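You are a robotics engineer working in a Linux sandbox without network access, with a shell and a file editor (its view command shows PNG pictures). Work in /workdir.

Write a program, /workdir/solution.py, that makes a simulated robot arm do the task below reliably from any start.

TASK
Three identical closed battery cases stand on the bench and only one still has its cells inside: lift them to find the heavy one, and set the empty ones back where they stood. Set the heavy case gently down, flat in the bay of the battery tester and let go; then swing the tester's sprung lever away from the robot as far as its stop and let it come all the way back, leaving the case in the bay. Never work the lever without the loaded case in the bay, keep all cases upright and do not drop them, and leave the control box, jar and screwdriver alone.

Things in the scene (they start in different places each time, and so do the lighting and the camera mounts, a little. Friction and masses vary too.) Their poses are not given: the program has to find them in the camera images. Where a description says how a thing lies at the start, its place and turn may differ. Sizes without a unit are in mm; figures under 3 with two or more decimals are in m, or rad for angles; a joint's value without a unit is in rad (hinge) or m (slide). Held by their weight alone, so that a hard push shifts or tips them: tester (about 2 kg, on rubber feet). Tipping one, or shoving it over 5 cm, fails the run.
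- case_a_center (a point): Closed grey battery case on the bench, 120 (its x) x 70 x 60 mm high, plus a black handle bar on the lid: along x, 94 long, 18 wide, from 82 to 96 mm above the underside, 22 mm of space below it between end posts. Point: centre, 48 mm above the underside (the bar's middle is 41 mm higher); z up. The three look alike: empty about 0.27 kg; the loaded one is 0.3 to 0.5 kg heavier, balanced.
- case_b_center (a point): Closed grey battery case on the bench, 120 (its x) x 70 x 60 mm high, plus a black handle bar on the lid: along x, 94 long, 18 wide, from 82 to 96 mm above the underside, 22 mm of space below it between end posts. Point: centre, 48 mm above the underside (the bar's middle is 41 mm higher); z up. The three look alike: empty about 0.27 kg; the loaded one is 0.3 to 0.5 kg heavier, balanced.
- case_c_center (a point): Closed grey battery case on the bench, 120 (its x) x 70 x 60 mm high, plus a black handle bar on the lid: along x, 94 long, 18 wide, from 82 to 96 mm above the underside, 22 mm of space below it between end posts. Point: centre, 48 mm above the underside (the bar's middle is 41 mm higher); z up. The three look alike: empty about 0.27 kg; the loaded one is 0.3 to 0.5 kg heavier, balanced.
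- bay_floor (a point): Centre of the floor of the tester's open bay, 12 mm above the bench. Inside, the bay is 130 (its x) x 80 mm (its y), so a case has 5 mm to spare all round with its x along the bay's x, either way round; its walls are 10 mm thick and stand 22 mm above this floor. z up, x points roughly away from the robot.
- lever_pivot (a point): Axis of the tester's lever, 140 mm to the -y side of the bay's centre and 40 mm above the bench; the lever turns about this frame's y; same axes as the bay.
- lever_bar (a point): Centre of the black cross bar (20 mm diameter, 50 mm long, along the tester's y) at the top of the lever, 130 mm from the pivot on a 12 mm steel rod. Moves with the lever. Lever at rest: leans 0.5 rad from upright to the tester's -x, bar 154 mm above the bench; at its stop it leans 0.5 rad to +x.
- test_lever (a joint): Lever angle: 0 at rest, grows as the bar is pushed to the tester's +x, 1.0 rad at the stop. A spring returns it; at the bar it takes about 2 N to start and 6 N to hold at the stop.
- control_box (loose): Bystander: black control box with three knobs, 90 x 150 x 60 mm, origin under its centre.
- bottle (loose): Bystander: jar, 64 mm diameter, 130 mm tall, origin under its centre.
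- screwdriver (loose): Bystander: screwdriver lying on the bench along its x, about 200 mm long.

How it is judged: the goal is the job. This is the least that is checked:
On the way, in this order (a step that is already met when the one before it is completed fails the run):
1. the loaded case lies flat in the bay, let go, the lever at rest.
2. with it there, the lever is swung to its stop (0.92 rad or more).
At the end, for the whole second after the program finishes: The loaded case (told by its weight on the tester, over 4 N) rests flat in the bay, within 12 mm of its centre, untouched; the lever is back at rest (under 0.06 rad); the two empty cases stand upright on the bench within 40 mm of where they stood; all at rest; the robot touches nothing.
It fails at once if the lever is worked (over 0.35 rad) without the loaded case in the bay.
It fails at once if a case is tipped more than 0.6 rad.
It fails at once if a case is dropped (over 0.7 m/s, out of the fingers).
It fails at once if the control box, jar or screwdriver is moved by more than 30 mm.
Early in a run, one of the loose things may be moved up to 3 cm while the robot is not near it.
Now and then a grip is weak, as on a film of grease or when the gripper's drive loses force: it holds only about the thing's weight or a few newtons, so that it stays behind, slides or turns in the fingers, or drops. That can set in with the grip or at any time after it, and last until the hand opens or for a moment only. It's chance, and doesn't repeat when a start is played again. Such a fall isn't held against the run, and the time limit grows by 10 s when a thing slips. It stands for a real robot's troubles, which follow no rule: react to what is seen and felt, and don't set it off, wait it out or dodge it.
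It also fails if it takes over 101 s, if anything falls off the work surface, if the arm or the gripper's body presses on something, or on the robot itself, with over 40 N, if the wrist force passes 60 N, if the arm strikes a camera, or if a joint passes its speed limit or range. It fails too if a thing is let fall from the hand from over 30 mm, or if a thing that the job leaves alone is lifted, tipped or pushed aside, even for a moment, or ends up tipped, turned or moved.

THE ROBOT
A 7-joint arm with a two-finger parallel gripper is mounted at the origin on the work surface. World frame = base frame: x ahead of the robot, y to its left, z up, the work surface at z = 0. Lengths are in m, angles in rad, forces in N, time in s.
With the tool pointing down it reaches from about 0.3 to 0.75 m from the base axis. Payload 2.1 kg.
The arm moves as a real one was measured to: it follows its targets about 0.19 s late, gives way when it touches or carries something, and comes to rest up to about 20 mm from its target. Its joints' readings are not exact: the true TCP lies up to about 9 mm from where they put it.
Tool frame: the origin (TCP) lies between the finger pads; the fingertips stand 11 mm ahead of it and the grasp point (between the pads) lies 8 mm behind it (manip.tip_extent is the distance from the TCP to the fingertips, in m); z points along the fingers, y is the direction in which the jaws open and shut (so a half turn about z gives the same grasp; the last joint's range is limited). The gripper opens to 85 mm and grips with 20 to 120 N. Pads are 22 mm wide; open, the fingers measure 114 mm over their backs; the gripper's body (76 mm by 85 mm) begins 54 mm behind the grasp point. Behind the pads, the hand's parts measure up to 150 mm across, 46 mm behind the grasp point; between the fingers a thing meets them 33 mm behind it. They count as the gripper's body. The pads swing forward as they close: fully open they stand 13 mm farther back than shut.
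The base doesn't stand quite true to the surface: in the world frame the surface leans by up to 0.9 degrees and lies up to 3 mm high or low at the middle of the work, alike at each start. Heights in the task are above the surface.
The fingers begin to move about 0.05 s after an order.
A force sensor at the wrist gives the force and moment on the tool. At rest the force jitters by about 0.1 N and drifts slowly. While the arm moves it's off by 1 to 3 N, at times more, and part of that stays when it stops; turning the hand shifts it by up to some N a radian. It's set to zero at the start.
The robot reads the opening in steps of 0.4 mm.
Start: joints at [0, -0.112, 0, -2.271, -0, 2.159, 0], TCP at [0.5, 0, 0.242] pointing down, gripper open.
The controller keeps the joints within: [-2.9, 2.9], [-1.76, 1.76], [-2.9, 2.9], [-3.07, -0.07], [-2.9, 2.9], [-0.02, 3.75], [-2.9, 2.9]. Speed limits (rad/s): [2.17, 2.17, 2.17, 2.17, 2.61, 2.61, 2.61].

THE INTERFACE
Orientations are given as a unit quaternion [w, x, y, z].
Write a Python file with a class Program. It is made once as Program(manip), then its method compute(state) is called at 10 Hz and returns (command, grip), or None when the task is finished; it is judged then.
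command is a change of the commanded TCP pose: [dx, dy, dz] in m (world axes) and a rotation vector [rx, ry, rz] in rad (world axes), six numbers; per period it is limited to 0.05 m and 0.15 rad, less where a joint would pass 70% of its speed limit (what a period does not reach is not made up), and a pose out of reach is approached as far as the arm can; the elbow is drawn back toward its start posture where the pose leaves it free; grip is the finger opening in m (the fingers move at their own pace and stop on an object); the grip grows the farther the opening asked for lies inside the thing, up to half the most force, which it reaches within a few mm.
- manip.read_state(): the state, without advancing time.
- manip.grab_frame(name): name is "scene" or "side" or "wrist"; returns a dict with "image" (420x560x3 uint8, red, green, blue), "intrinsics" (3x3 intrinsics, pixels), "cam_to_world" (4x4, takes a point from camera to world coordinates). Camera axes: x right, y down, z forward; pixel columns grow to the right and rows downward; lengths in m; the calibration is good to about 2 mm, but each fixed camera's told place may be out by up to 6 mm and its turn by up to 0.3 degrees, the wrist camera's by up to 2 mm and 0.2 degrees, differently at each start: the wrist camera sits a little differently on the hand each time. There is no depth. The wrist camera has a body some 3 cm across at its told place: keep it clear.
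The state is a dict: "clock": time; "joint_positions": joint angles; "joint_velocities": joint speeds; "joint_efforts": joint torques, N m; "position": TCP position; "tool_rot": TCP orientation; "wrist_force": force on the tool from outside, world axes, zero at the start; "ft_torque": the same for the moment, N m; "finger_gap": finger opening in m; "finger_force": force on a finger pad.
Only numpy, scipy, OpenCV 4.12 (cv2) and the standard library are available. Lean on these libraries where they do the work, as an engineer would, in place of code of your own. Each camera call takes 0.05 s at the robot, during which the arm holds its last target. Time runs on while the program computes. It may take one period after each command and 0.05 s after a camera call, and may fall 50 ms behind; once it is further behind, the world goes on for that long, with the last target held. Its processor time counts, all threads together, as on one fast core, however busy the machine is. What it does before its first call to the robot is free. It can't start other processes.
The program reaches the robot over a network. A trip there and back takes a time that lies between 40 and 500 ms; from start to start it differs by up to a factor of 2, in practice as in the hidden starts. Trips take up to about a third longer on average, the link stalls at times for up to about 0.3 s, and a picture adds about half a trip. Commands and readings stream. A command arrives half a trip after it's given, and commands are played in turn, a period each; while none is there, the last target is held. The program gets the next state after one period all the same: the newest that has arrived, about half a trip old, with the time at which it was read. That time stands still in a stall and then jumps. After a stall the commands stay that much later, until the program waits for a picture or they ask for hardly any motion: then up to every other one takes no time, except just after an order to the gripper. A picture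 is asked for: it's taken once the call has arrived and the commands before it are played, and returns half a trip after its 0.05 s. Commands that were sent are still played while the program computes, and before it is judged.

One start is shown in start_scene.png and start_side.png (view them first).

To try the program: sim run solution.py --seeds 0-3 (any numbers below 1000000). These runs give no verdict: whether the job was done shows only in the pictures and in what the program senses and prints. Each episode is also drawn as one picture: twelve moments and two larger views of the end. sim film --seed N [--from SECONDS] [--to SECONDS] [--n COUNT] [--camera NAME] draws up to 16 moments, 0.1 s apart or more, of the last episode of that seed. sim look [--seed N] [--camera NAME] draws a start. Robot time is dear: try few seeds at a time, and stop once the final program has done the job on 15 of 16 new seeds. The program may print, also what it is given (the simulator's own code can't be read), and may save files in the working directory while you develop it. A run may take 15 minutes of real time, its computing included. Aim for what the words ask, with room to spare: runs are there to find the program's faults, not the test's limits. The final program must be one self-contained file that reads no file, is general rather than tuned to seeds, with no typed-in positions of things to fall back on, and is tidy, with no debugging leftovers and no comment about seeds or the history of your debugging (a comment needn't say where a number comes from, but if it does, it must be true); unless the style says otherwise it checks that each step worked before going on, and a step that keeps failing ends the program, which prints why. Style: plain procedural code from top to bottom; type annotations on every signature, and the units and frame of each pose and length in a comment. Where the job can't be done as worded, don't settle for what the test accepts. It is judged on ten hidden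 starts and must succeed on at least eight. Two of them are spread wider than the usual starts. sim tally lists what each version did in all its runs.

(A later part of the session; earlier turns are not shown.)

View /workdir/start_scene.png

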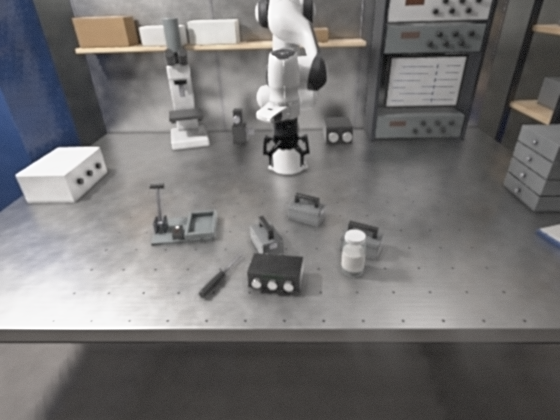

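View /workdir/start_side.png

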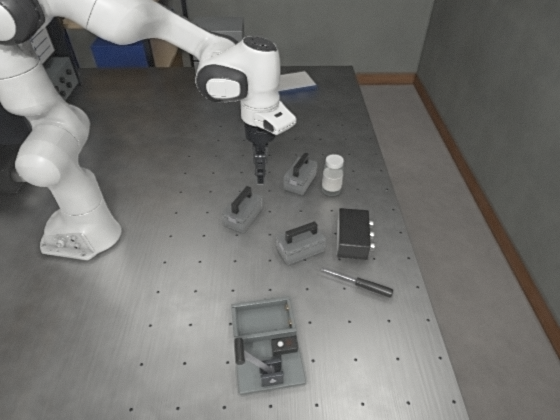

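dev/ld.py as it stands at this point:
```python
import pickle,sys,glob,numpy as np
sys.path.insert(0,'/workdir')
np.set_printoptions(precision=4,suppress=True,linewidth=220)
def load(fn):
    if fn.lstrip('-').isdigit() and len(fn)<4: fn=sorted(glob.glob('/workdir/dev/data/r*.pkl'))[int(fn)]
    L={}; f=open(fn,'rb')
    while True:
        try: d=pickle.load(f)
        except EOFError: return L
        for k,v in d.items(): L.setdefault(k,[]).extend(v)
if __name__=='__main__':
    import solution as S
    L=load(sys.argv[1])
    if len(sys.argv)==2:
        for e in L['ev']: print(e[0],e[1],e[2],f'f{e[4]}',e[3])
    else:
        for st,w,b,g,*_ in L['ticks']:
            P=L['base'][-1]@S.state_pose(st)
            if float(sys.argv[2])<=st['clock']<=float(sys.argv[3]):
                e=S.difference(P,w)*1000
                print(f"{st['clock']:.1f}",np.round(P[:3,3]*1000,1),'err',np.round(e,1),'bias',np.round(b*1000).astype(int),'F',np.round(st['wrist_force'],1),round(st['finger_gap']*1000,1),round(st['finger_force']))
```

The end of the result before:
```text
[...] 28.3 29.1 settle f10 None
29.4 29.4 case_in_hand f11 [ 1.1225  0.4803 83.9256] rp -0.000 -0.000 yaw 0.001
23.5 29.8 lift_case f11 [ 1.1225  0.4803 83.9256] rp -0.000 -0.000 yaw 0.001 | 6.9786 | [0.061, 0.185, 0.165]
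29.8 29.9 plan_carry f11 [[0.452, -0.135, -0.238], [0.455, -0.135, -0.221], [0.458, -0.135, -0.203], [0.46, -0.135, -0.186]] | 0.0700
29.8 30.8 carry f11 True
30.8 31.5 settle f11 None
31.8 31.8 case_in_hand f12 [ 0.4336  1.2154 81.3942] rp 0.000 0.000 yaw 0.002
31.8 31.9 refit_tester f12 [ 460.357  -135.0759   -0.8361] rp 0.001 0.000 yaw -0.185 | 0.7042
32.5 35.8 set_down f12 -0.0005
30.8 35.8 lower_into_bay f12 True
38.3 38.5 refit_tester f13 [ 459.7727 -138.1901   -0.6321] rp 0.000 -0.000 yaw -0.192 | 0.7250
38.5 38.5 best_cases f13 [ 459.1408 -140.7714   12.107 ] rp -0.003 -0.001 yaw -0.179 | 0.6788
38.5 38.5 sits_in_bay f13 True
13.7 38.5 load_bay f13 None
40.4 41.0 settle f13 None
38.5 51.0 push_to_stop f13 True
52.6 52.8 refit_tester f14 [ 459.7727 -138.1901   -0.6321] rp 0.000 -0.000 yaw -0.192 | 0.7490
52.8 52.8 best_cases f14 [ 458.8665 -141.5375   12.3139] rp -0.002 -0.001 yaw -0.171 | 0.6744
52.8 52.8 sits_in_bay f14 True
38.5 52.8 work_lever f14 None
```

```bash
cd /workdir/dev && cat > trav.py <<'E'
from ld import *
P=lambda t:np.array(t[t.index('[')+1:t.index(']')].split(),float)
for fn in sorted(glob.glob('/workdir/dev/data/r*.pkl'))[-14:]:
    ev=load(fn)['ev']; g=lambda n:[e for e in ev if e[2]==n]
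    if not g('sits_in_bay'): continue
    t0=g('load_bay')[0][0]; a=[e for e in g('locate_case') if e[1]<=t0][-1]
    print(fn[-10:-4], round(np.linalg.norm((P(a[3])-P(g('best_cases')[-1][3]))[:2])))
E
python3 trav.py
```

```bash
cd /workdir && md5sum solution.py && sim run solution.py --seeds 200-203
```

```text
467168 273
030300 491
017820 541
191631 300
791848 469
893233 443
130420 233
512286 193
010098 235
878807 188
556850 302
669334 234
137746 273
121631 275
```

```text
96294d16e05ad2d695fb937475ae2244  solution.py
seed 200: ran (68.64 s, 2.35 s of it while the program computed)
  peaks (forces smoothed over 0.04 s; joint_speed as a share of its limit): {'wrist_N': 10.94, 'joint_speed': 0.36}
  printed:
    The grip did not hold.
    Case 2 weighs 2.8 N.
    Case 3 weighs 2.9 N.
    Case 1 weighs 6.6 N.
    Done: the loaded case is in the bay and has been tested.
seed 201: ran (63.51 s, 2.21 s of it while the program computed)
  peaks (forces smoothed over 0.04 s; joint_speed as a share of its limit): {'wrist_N': 10.68, 'joint_speed': 0.43}
  printed:
    Case 3 weighs 2.7 N.
    Case 2 weighs 2.9 N.
    Case 1 weighs 6.0 N.
    Done: the loaded case is in the bay and has been tested.
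seed 202: ran (41.95 s, 1.92 s of it while the program computed)
  peaks (forces smoothed over 0.04 s; joint_speed as a share of its limit): {'wrist_N': 12.05, 'joint_speed': 0.36}
  printed:
    Case 2 weighs 7.3 N.
    Done: the loaded case is in the bay and has been tested.
seed 203: ran (69.13 s, 2.18 s of it while the program computed)
  peaks (forces smoothed over 0.04 s; joint_speed as a share of its limit): {'wrist_N': 10.94, 'joint_speed': 0.36}
  printed:
    Case 1 weighs 2.7 N.
    Case 2 weighs 2.9 N.
    The grip did not hold.
    Case 3 weighs 6.9 N.
    Done: the loaded case is in the bay and has been tested.
seed 200 drawn, picture: /workdir/pics/film_48_200.png
seed 201 drawn, picture: /workdir/pics/film_48_201.png
seed 202 drawn, picture: /workdir/pics/film_48_202.png
seed 203 drawn, picture: /workdir/pics/film_48_203.png
4 run
```

View /workdir/pics/film_48_200.png

View /workdir/pics/film_48_203.png

```bash
cd /workdir && sim tally | tail -2
```

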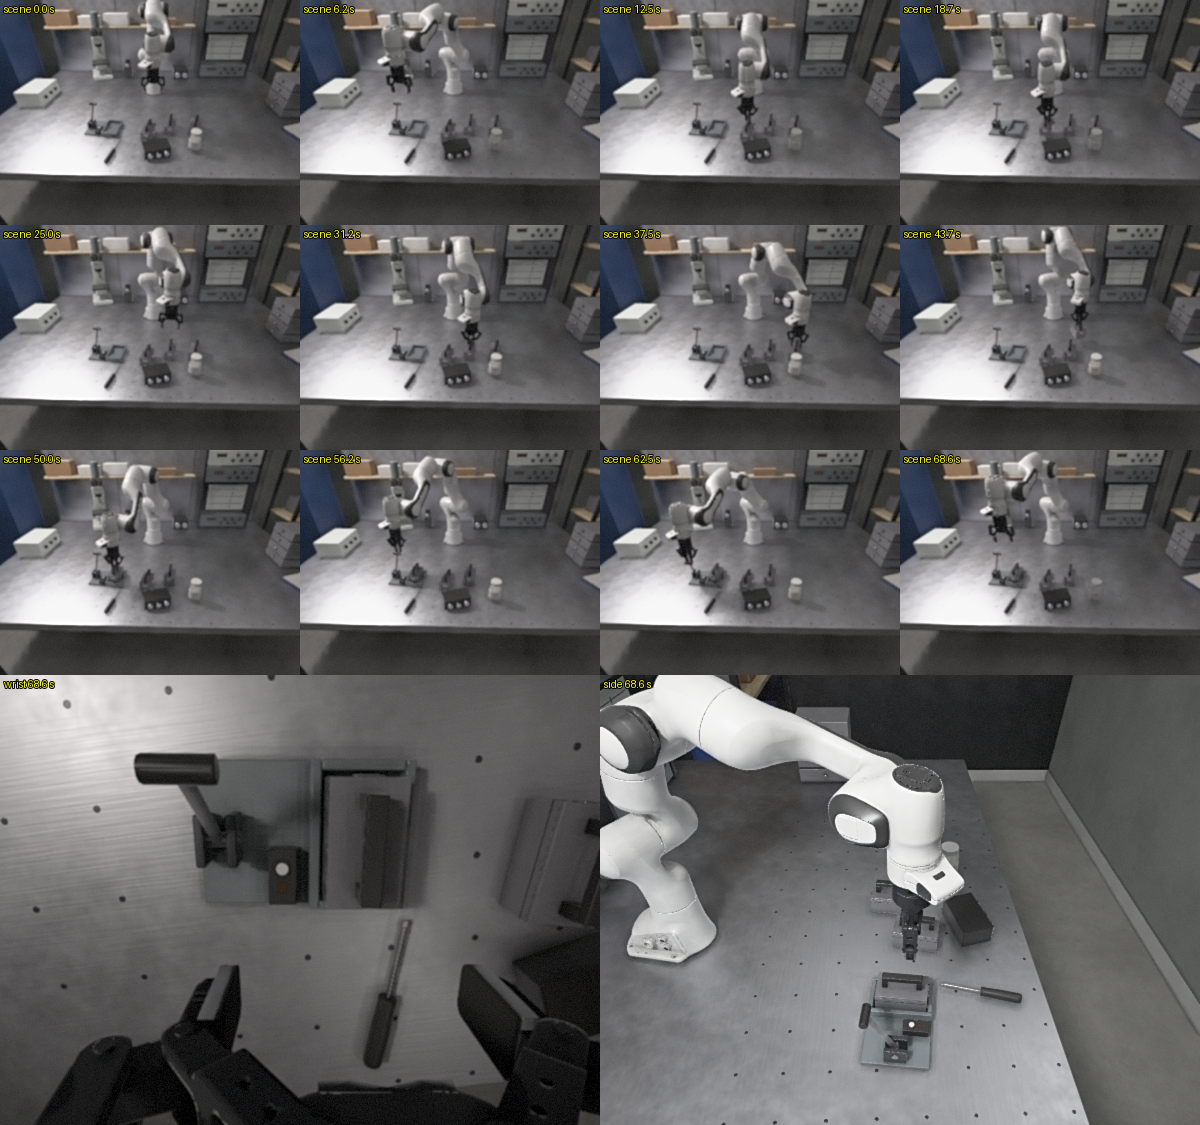

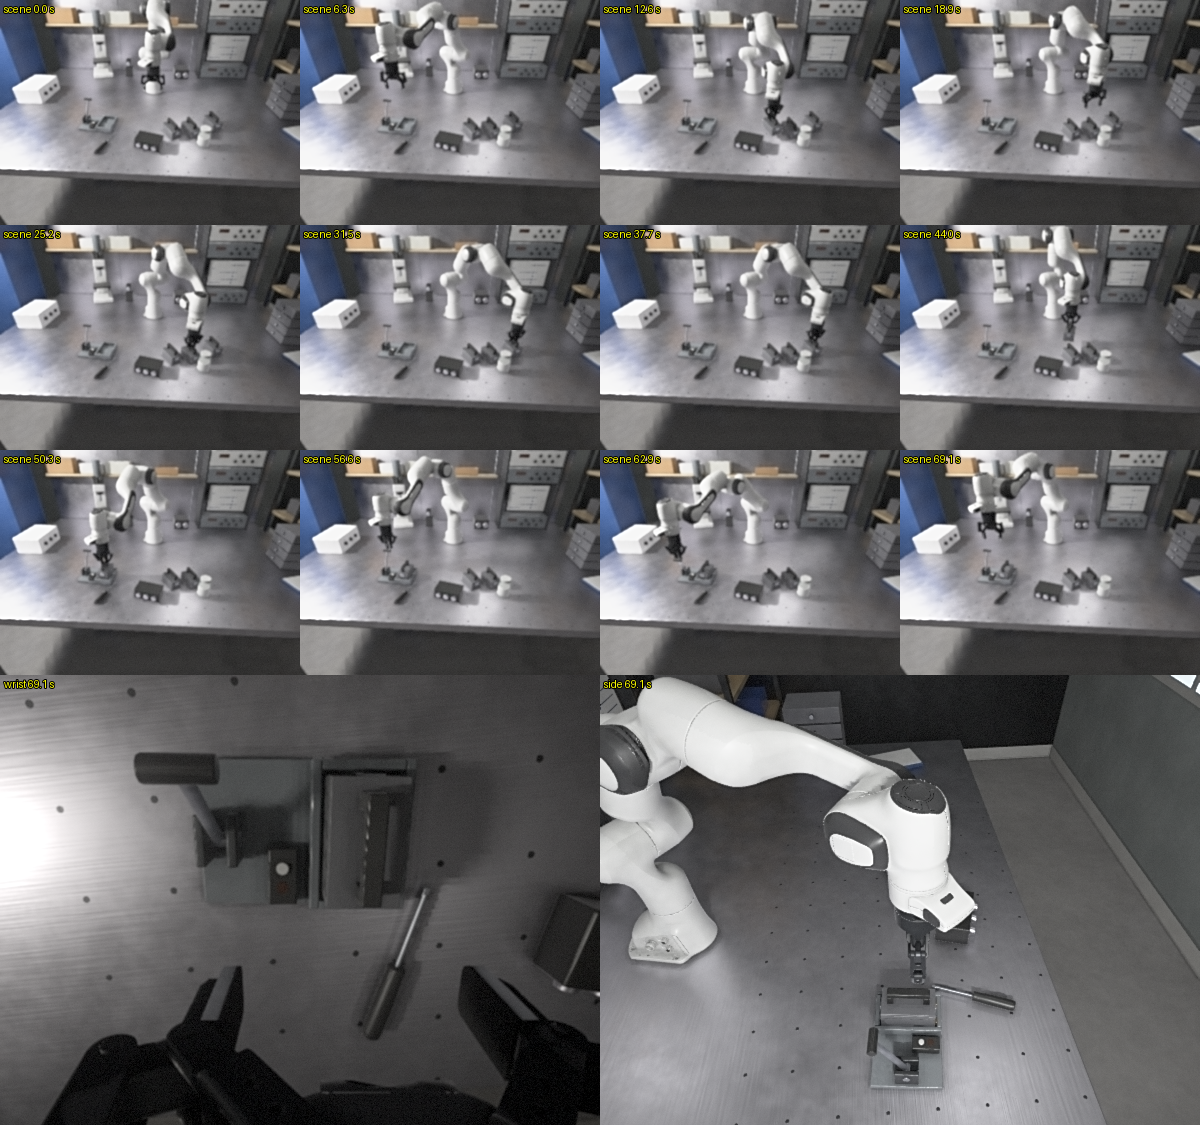

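```text
version 13, dev/inj_100.py: 1 runs, on seeds 100; peak wrist force 13 N, highest fall 14 mm, largest shift of a thing to be left alone 268 mm
version 14, solution.py as it stands: 4 runs, on seeds 200-203; peak wrist force 12 N, highest fall 1 mm, largest shift of a thing to be left alone 700 mm
```

```bash
cd /workdir && sim film --seed 200 --from 10 --to 19 --n 16 --camera wrist; sim film --seed 203 --from 33 --to 48 --n 16 --camera side
```

```bash
cd /workdir && sim run solution.py --seeds 204-209
```

```text
picture: /workdir/pics/part_1_200.png
picture: /workdir/pics/part_2_203.png
```

```text
seed 204: ran (63.31 s, 2.02 s of it while the program computed)
  peaks (forces smoothed over 0.04 s; joint_speed as a share of its limit): {'wrist_N': 12.66, 'joint_speed': 0.5}
  printed:
    Case 1 weighs 2.9 N.
    Case 2 weighs 2.7 N.
    Case 3 weighs 6.3 N.
    Done: the loaded case is in the bay and has been tested.
seed 205: ran (36.88 s, 1.94 s of it while the program computed)
  peaks (forces smoothed over 0.04 s; joint_speed as a share of its limit): {'wrist_N': 11.13, 'joint_speed': 0.36}
  printed:
    Case 1 weighs 6.4 N.
    Done: the loaded case is in the bay and has been tested.
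seed 206: ran (38.58 s, 1.87 s of it while the program computed)
  peaks (forces smoothed over 0.04 s; joint_speed as a share of its limit): {'wrist_N': 12.18, 'joint_speed': 0.36}
  printed:
    Case 2 weighs 7.2 N.
    Done: the loaded case is in the bay and has been tested.
seed 207: ran (60.53 s, 3.12 s of it while the program computed)
  peaks (forces smoothed over 0.04 s; joint_speed as a share of its limit): {'wrist_N': 12.19, 'joint_speed': 0.4}
  printed:
    Case 1 weighs 3.0 N.
    The grip did not hold.
    Case 2 weighs 5.9 N.
    Done: the loaded case is in the bay and has been tested.
seed 208: ran (62.37 s, 2.15 s of it while the program computed)
  peaks (forces smoothed over 0.04 s; joint_speed as a share of its limit): {'wrist_N': 12.43, 'joint_speed': 0.36}
  printed:
    Case 3 weighs 2.9 N.
    Case 1 weighs 2.7 N.
    Case 2 weighs 6.9 N.
    Done: the loaded case is in the bay and has been tested.
seed 209: ran (39.04 s, 1.84 s of it while the program computed)
  peaks (forces smoothed over 0.04 s; joint_speed as a share of its limit): {'wrist_N': 11.33, 'joint_speed': 0.36}
  printed:
    Case 3 weighs 7.0 N.
    Done: the loaded case is in the bay and has been tested.
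seed 204 drawn, picture: /workdir/pics/film_54_204.png
seed 205 drawn, picture: /workdir/pics/film_54_205.png
seed 206 drawn, picture: /workdir/pics/film_54_206.png
seed 207 drawn, picture: /workdir/pics/film_54_207.png
seed 208 drawn, picture: /workdir/pics/film_54_208.png
seed 209 drawn, picture: /workdir/pics/film_54_209.png
6 run
```

View /workdir/pics/part_1_200.png

View /workdir/pics/part_2_203.png

View /workdir/pics/film_54_207.png

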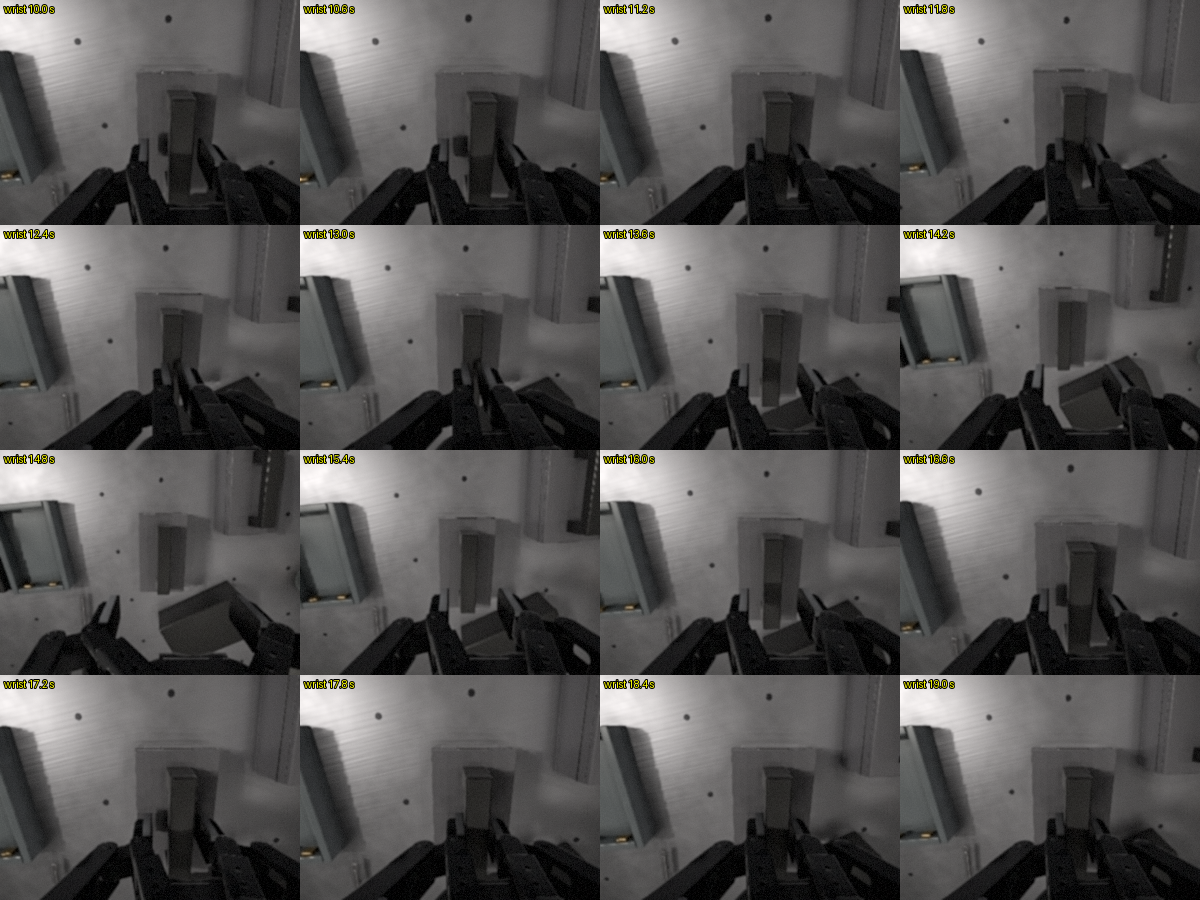

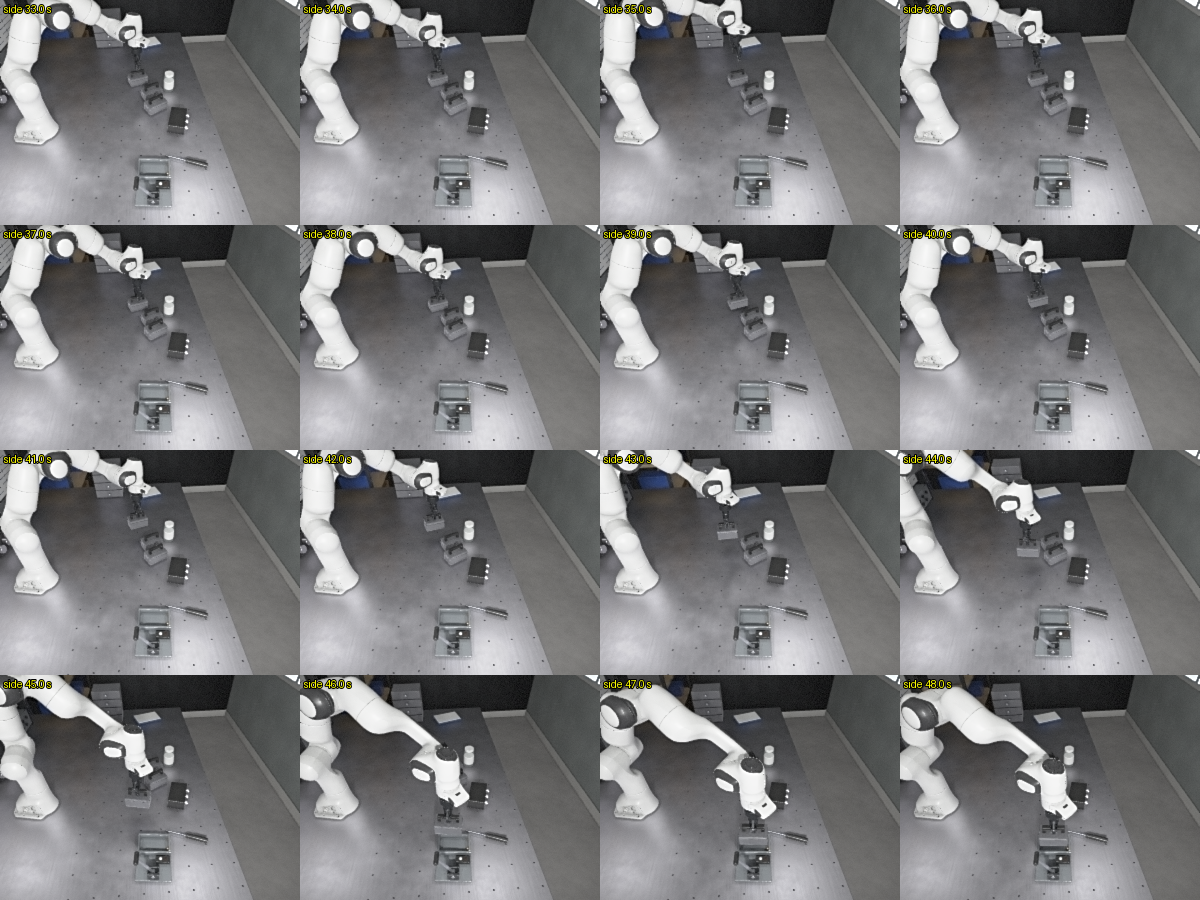

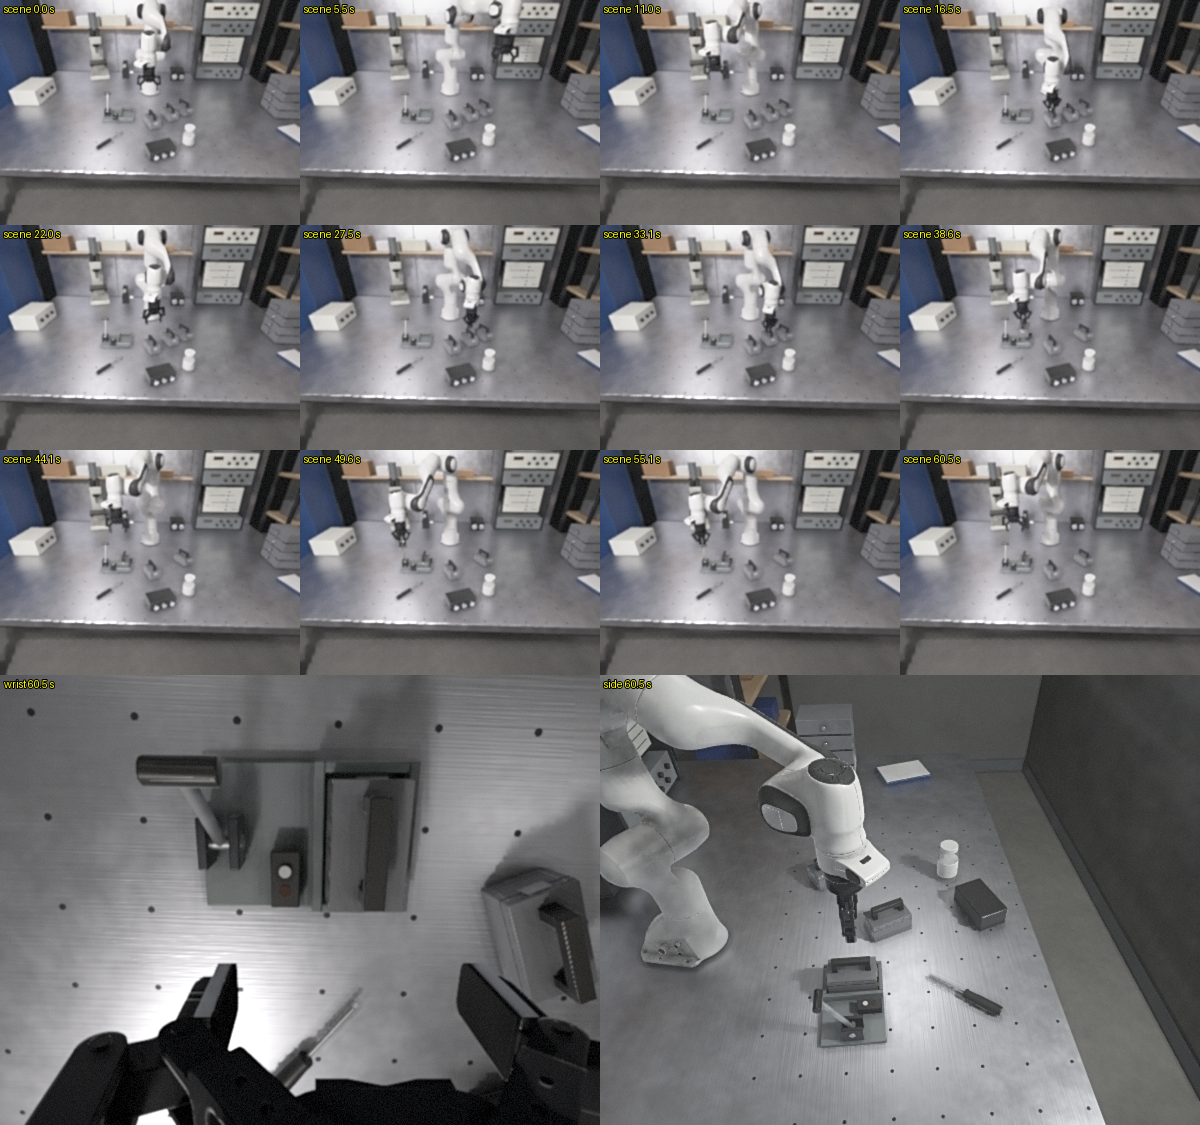

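```bash
cd /workdir && sim run solution.py --seeds 210-215; sim tally | tail -1
```

```text
seed 210: ran (48.43 s, 2.09 s of it while the program computed)
  peaks (forces smoothed over 0.04 s; joint_speed as a share of its limit): {'wrist_N': 12.06, 'joint_speed': 0.36}
  printed:
    Case 2 weighs 2.7 N.
    Case 1 weighs 6.2 N.
    Done: the loaded case is in the bay and has been tested.
seed 211: ran (44.3 s, 3.05 s of it while the program computed)
  peaks (forces smoothed over 0.04 s; joint_speed as a share of its limit): {'wrist_N': 12.72, 'joint_speed': 0.4}
  printed:
    Case 1 weighs 7.2 N.
    Done: the loaded case is in the bay and has been tested.
seed 212: ran (38.18 s, 1.88 s of it while the program computed)
  peaks (forces smoothed over 0.04 s; joint_speed as a share of its limit): {'wrist_N': 10.92, 'joint_speed': 0.36}
  printed:
    Case 1 weighs 6.1 N.
    Done: the loaded case is in the bay and has been tested.
seed 213: ran (43.22 s, 2.27 s of it while the program computed)
  peaks (forces smoothed over 0.04 s; joint_speed as a share of its limit): {'wrist_N': 11.33, 'joint_speed': 0.36}
  printed:
    Case 2 weighs 6.3 N.
    Done: the loaded case is in the bay and has been tested.
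seed 214: ran (41.59 s, 1.99 s of it while the program computed)
  peaks (forces smoothed over 0.04 s; joint_speed as a share of its limit): {'wrist_N': 11.31, 'joint_speed': 0.36}
  printed:
    Case 3 weighs 6.7 N.
    Done: the loaded case is in the bay and has been tested.
seed 215: ran (64.67 s, 2.18 s of it while the program computed)
  peaks (forces smoothed over 0.04 s; joint_speed as a share of its limit): {'wrist_N': 10.7, 'joint_speed': 0.44}
  printed:
    Case 3 weighs 2.7 N.
    Case 2 weighs 3.0 N.
    Case 1 weighs 7.1 N.
    Done: the loaded case is in the bay and has been tested.
seed 210 drawn, picture: /workdir/pics/film_60_210.png
seed 211 drawn, picture: /workdir/pics/film_60_211.png
seed 212 drawn, picture: /workdir/pics/film_60_212.png
seed 213 drawn, picture: /workdir/pics/film_60_213.png
seed 214 drawn, picture: /workdir/pics/film_60_214.png
seed 215 drawn, picture: /workdir/pics/film_60_215.png
6 run
version 14, solution.py as it stands: 16 runs, on seeds 200-215; peak wrist force 13 N, highest fall 1 mm, largest shift of a thing to be left alone 700 mm
```

```bash
cd /workdir && cat > dev/mont.py <<'E'
import cv2,glob,numpy as np
for k,seeds in enumerate([range(200,204),range(204,208),range(208,212),range(212,216)]):
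    rows=[]
    for s in seeds:
        im=cv2.imread(glob.glob(f'pics/film_*_{s}.png')[-1])
        z=lambda a:cv2.resize(a,(440,300),interpolation=cv2.INTER_CUBIC)
        a=z(im[70:190,60:236]); b=z(im[520:640,960:1136])
        r=np.hstack([a,b,cv2.resize(im[675:,:600],(400,300),interpolation=cv2.INTER_AREA),cv2.resize(im[675:,600:],(400,300),interpolation=cv2.INTER_AREA)])
        cv2.putText(r,str(s),(5,25),0,.8,(0,255,255),2); rows.append(r)
    cv2.imwrite(f'dev/end{k}.png',np.vstack(rows))
E
python3 dev/mont.py
```

View /workdir/dev/end0.png

View /workdir/dev/end1.png

View /workdir/dev/end2.png

View /workdir/dev/end3.png

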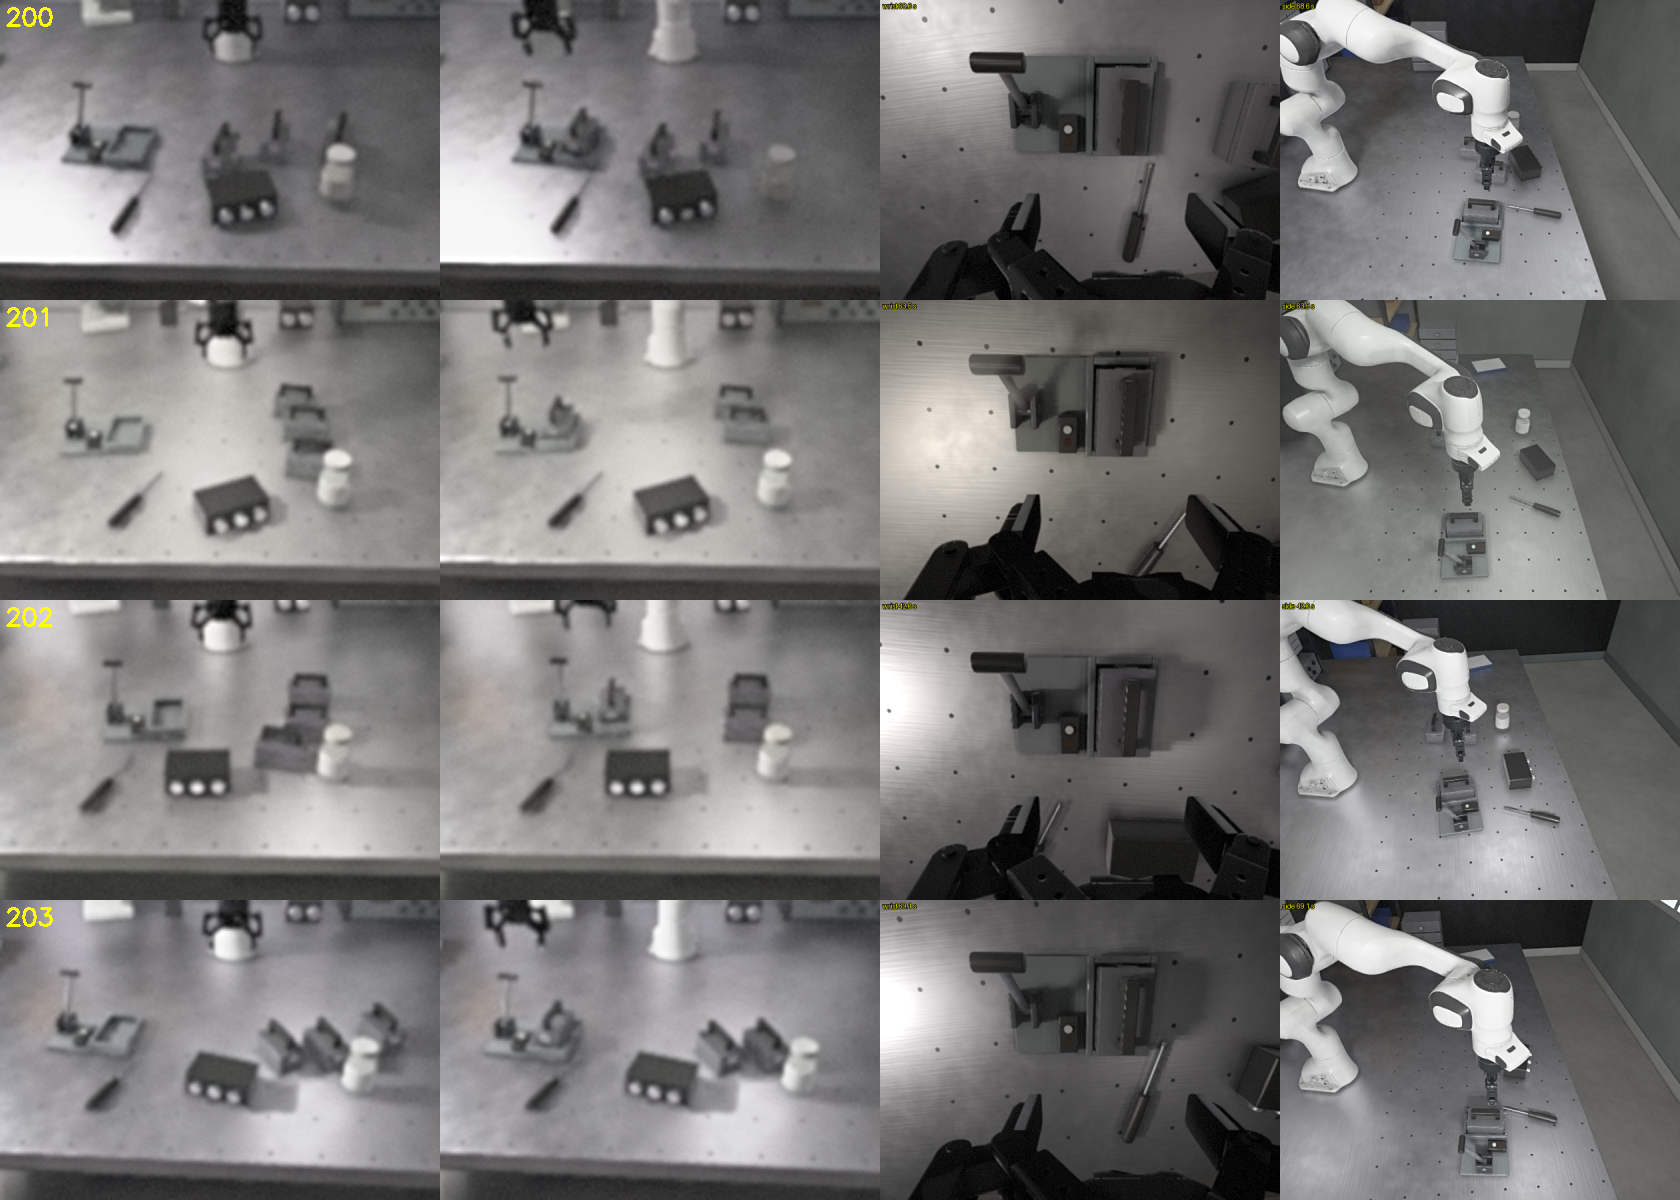

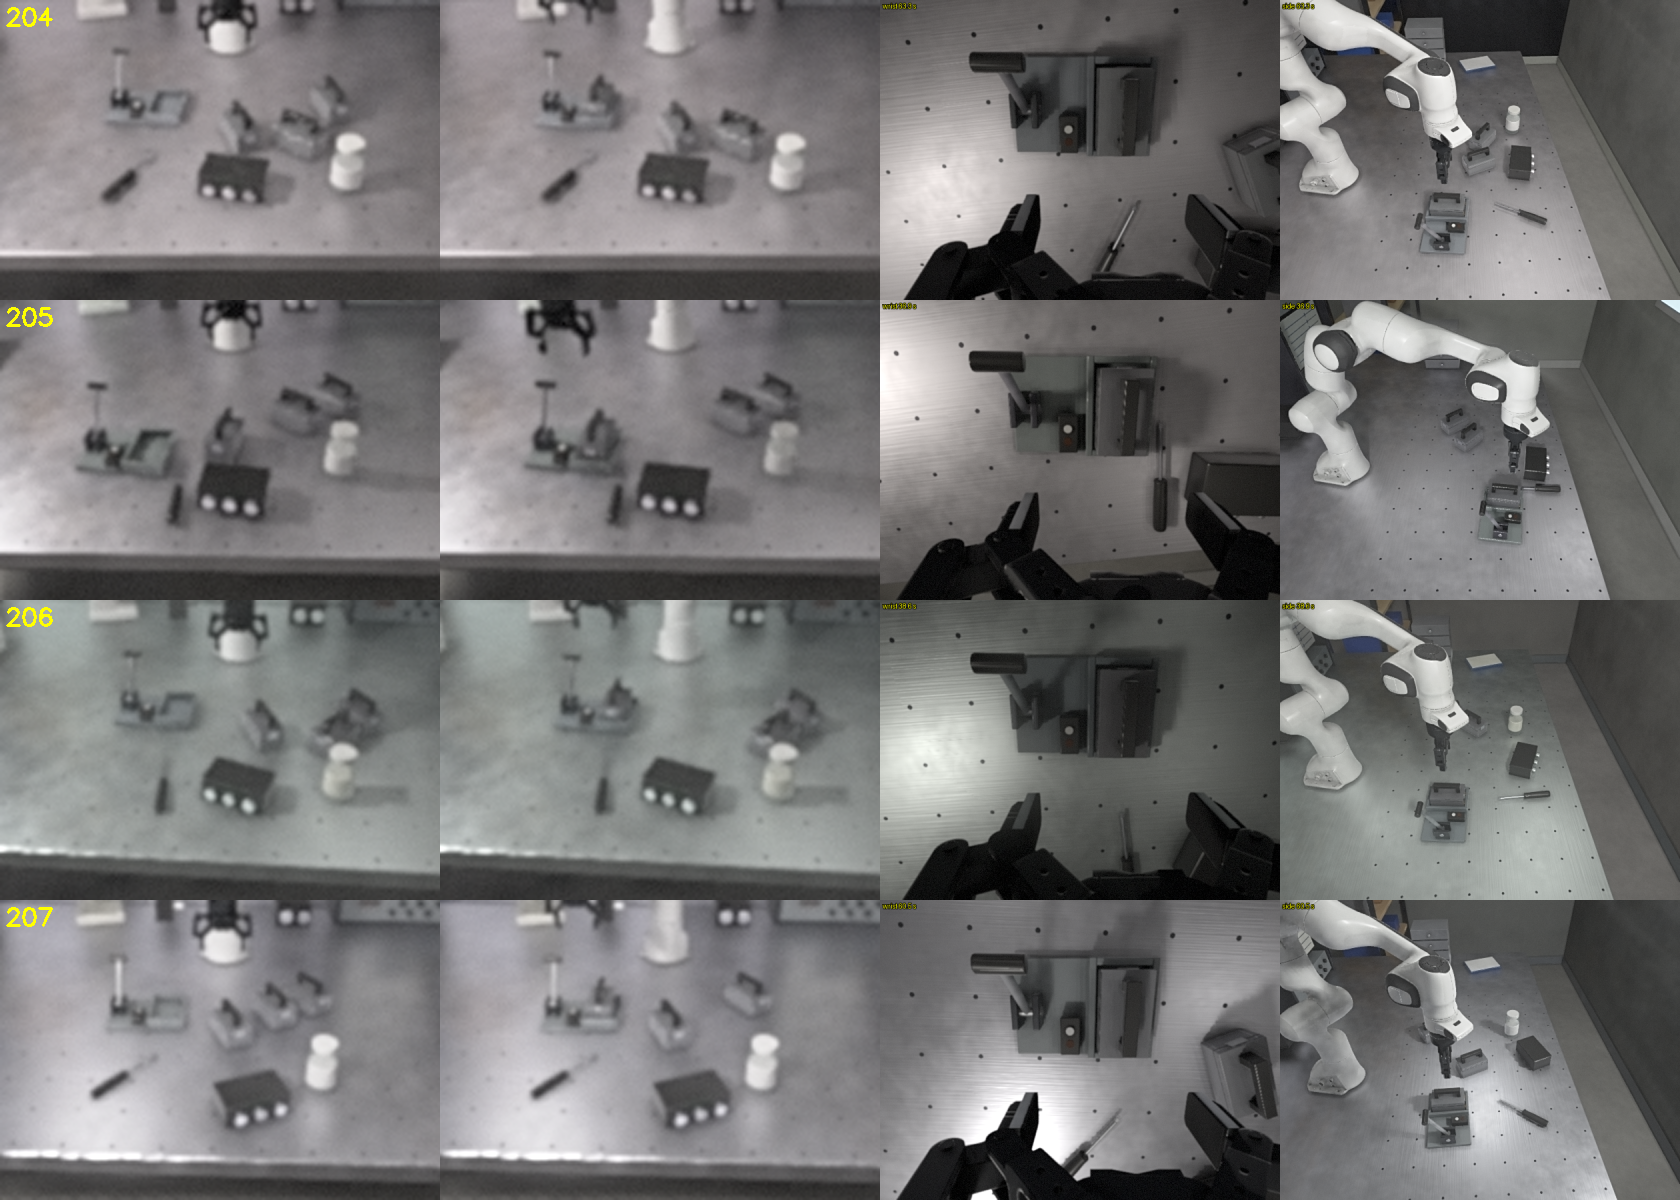

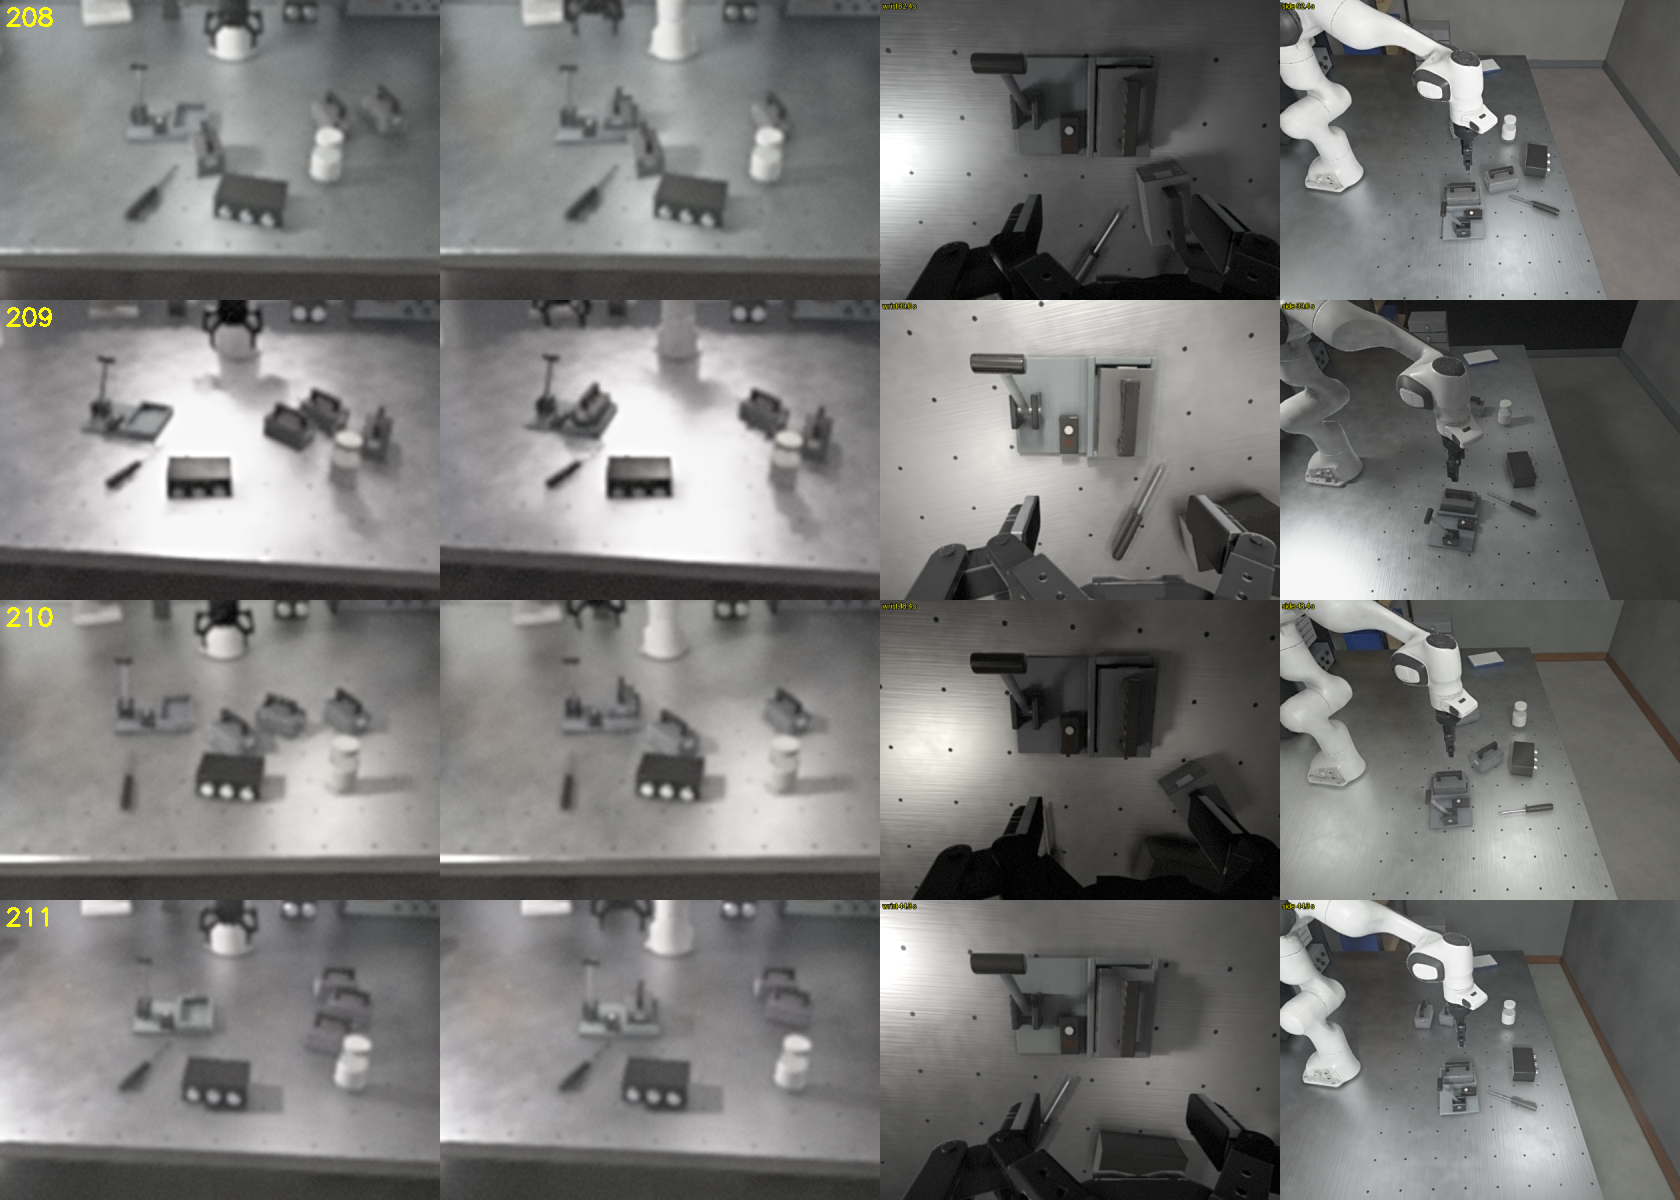

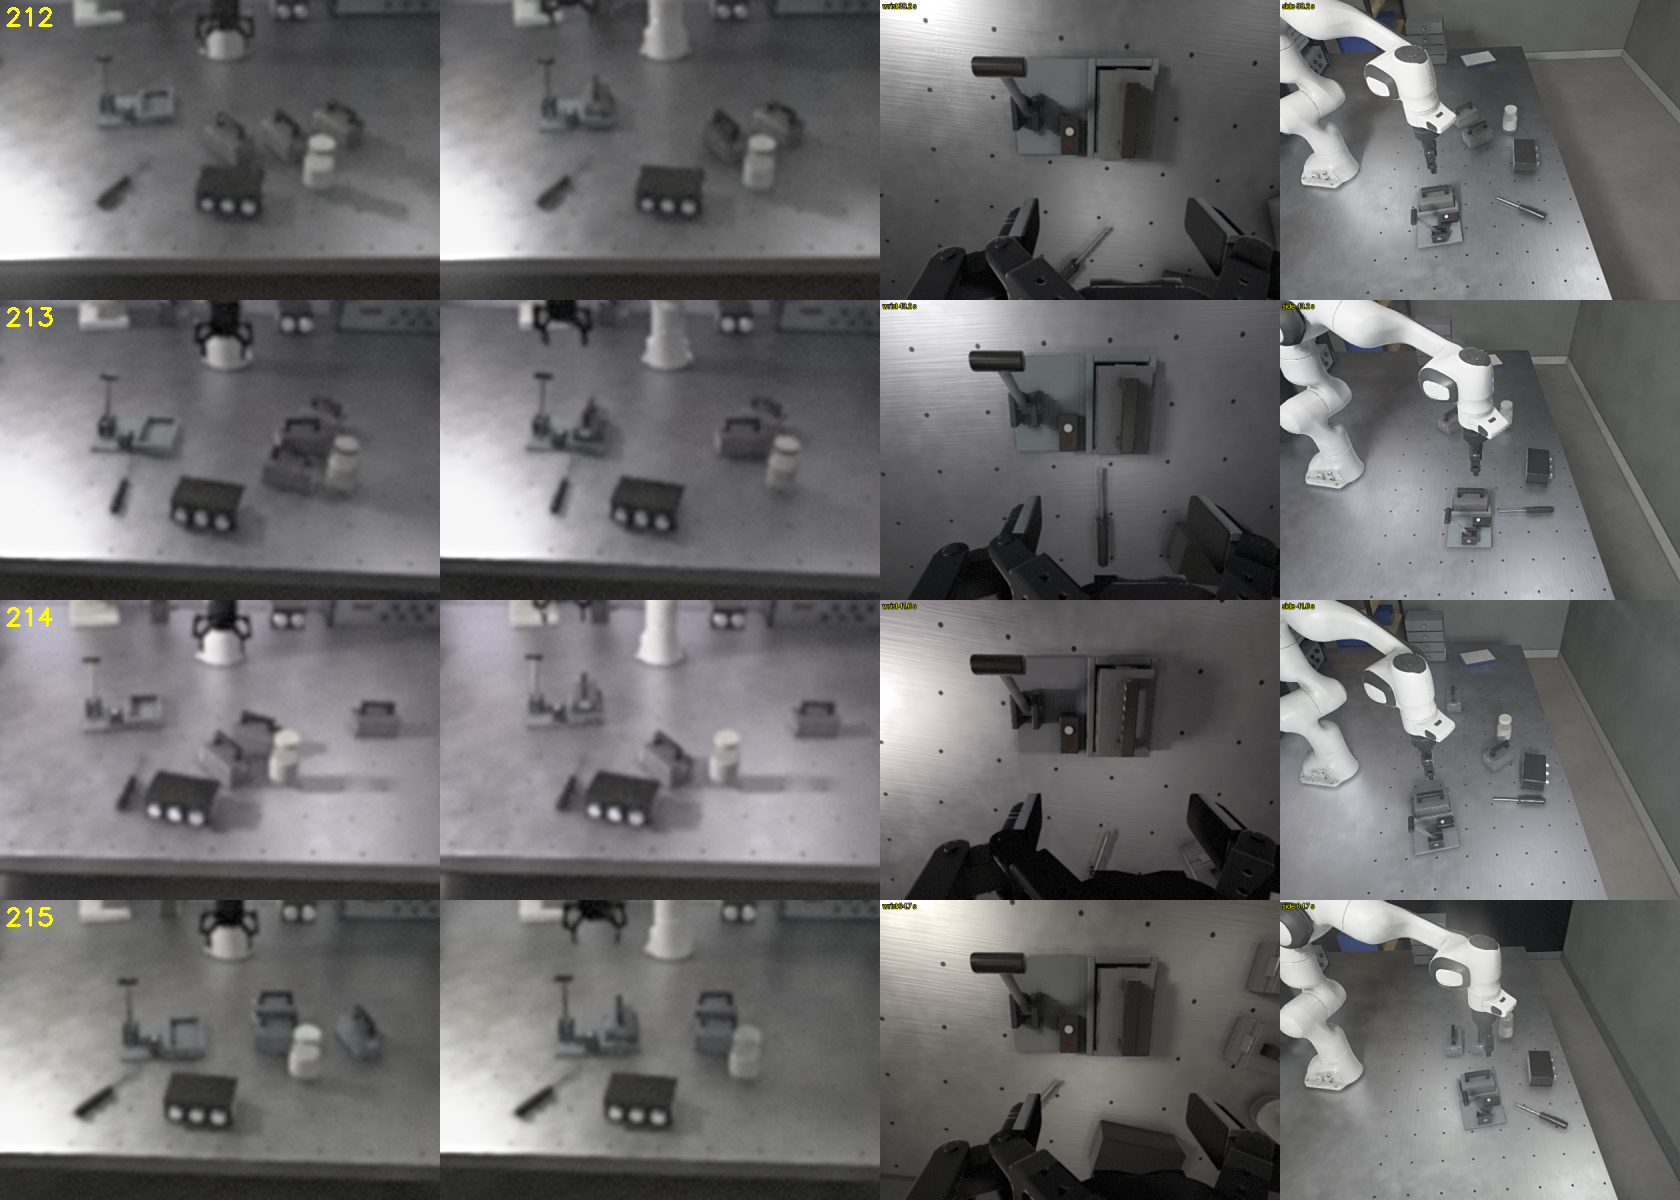

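```bash
cd /workdir && sim film --seed 212 --from 26 --to 37 --n 12 --camera side; md5sum solution.py; grep -n -i "seed\|debug\|todo\|open(" solution.py
```

View /workdir/pics/part_3_212.png

```text
picture: /workdir/pics/part_3_212.png
96294d16e05ad2d695fb937475ae2244  solution.py
```

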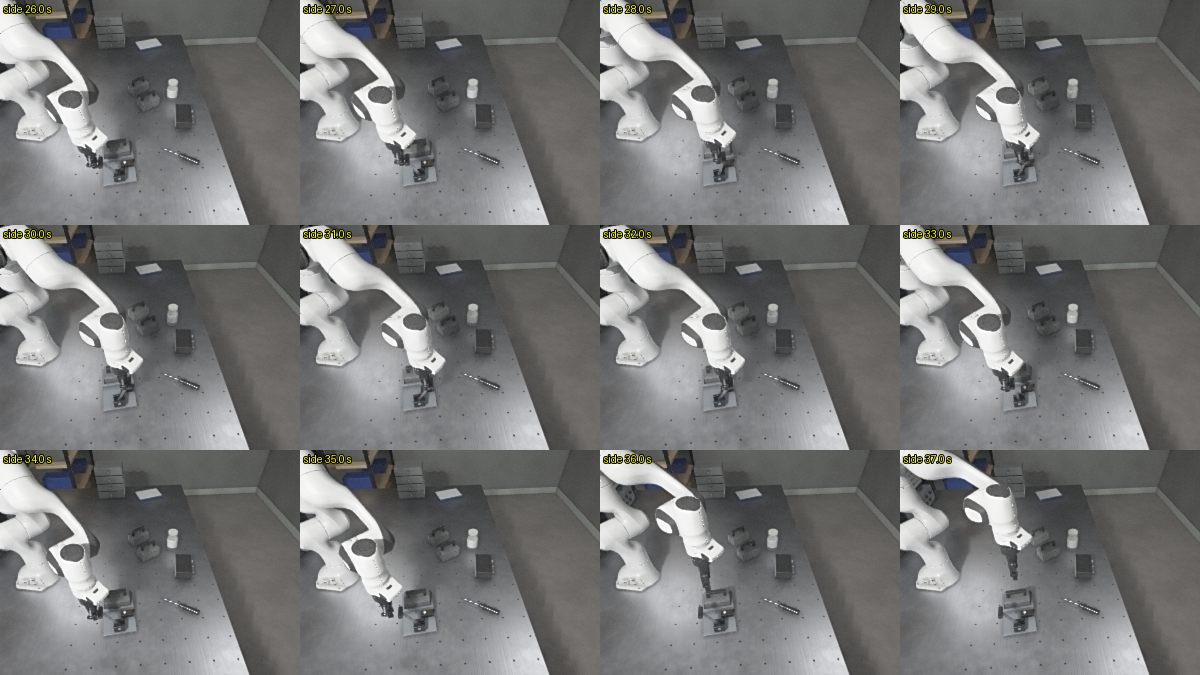

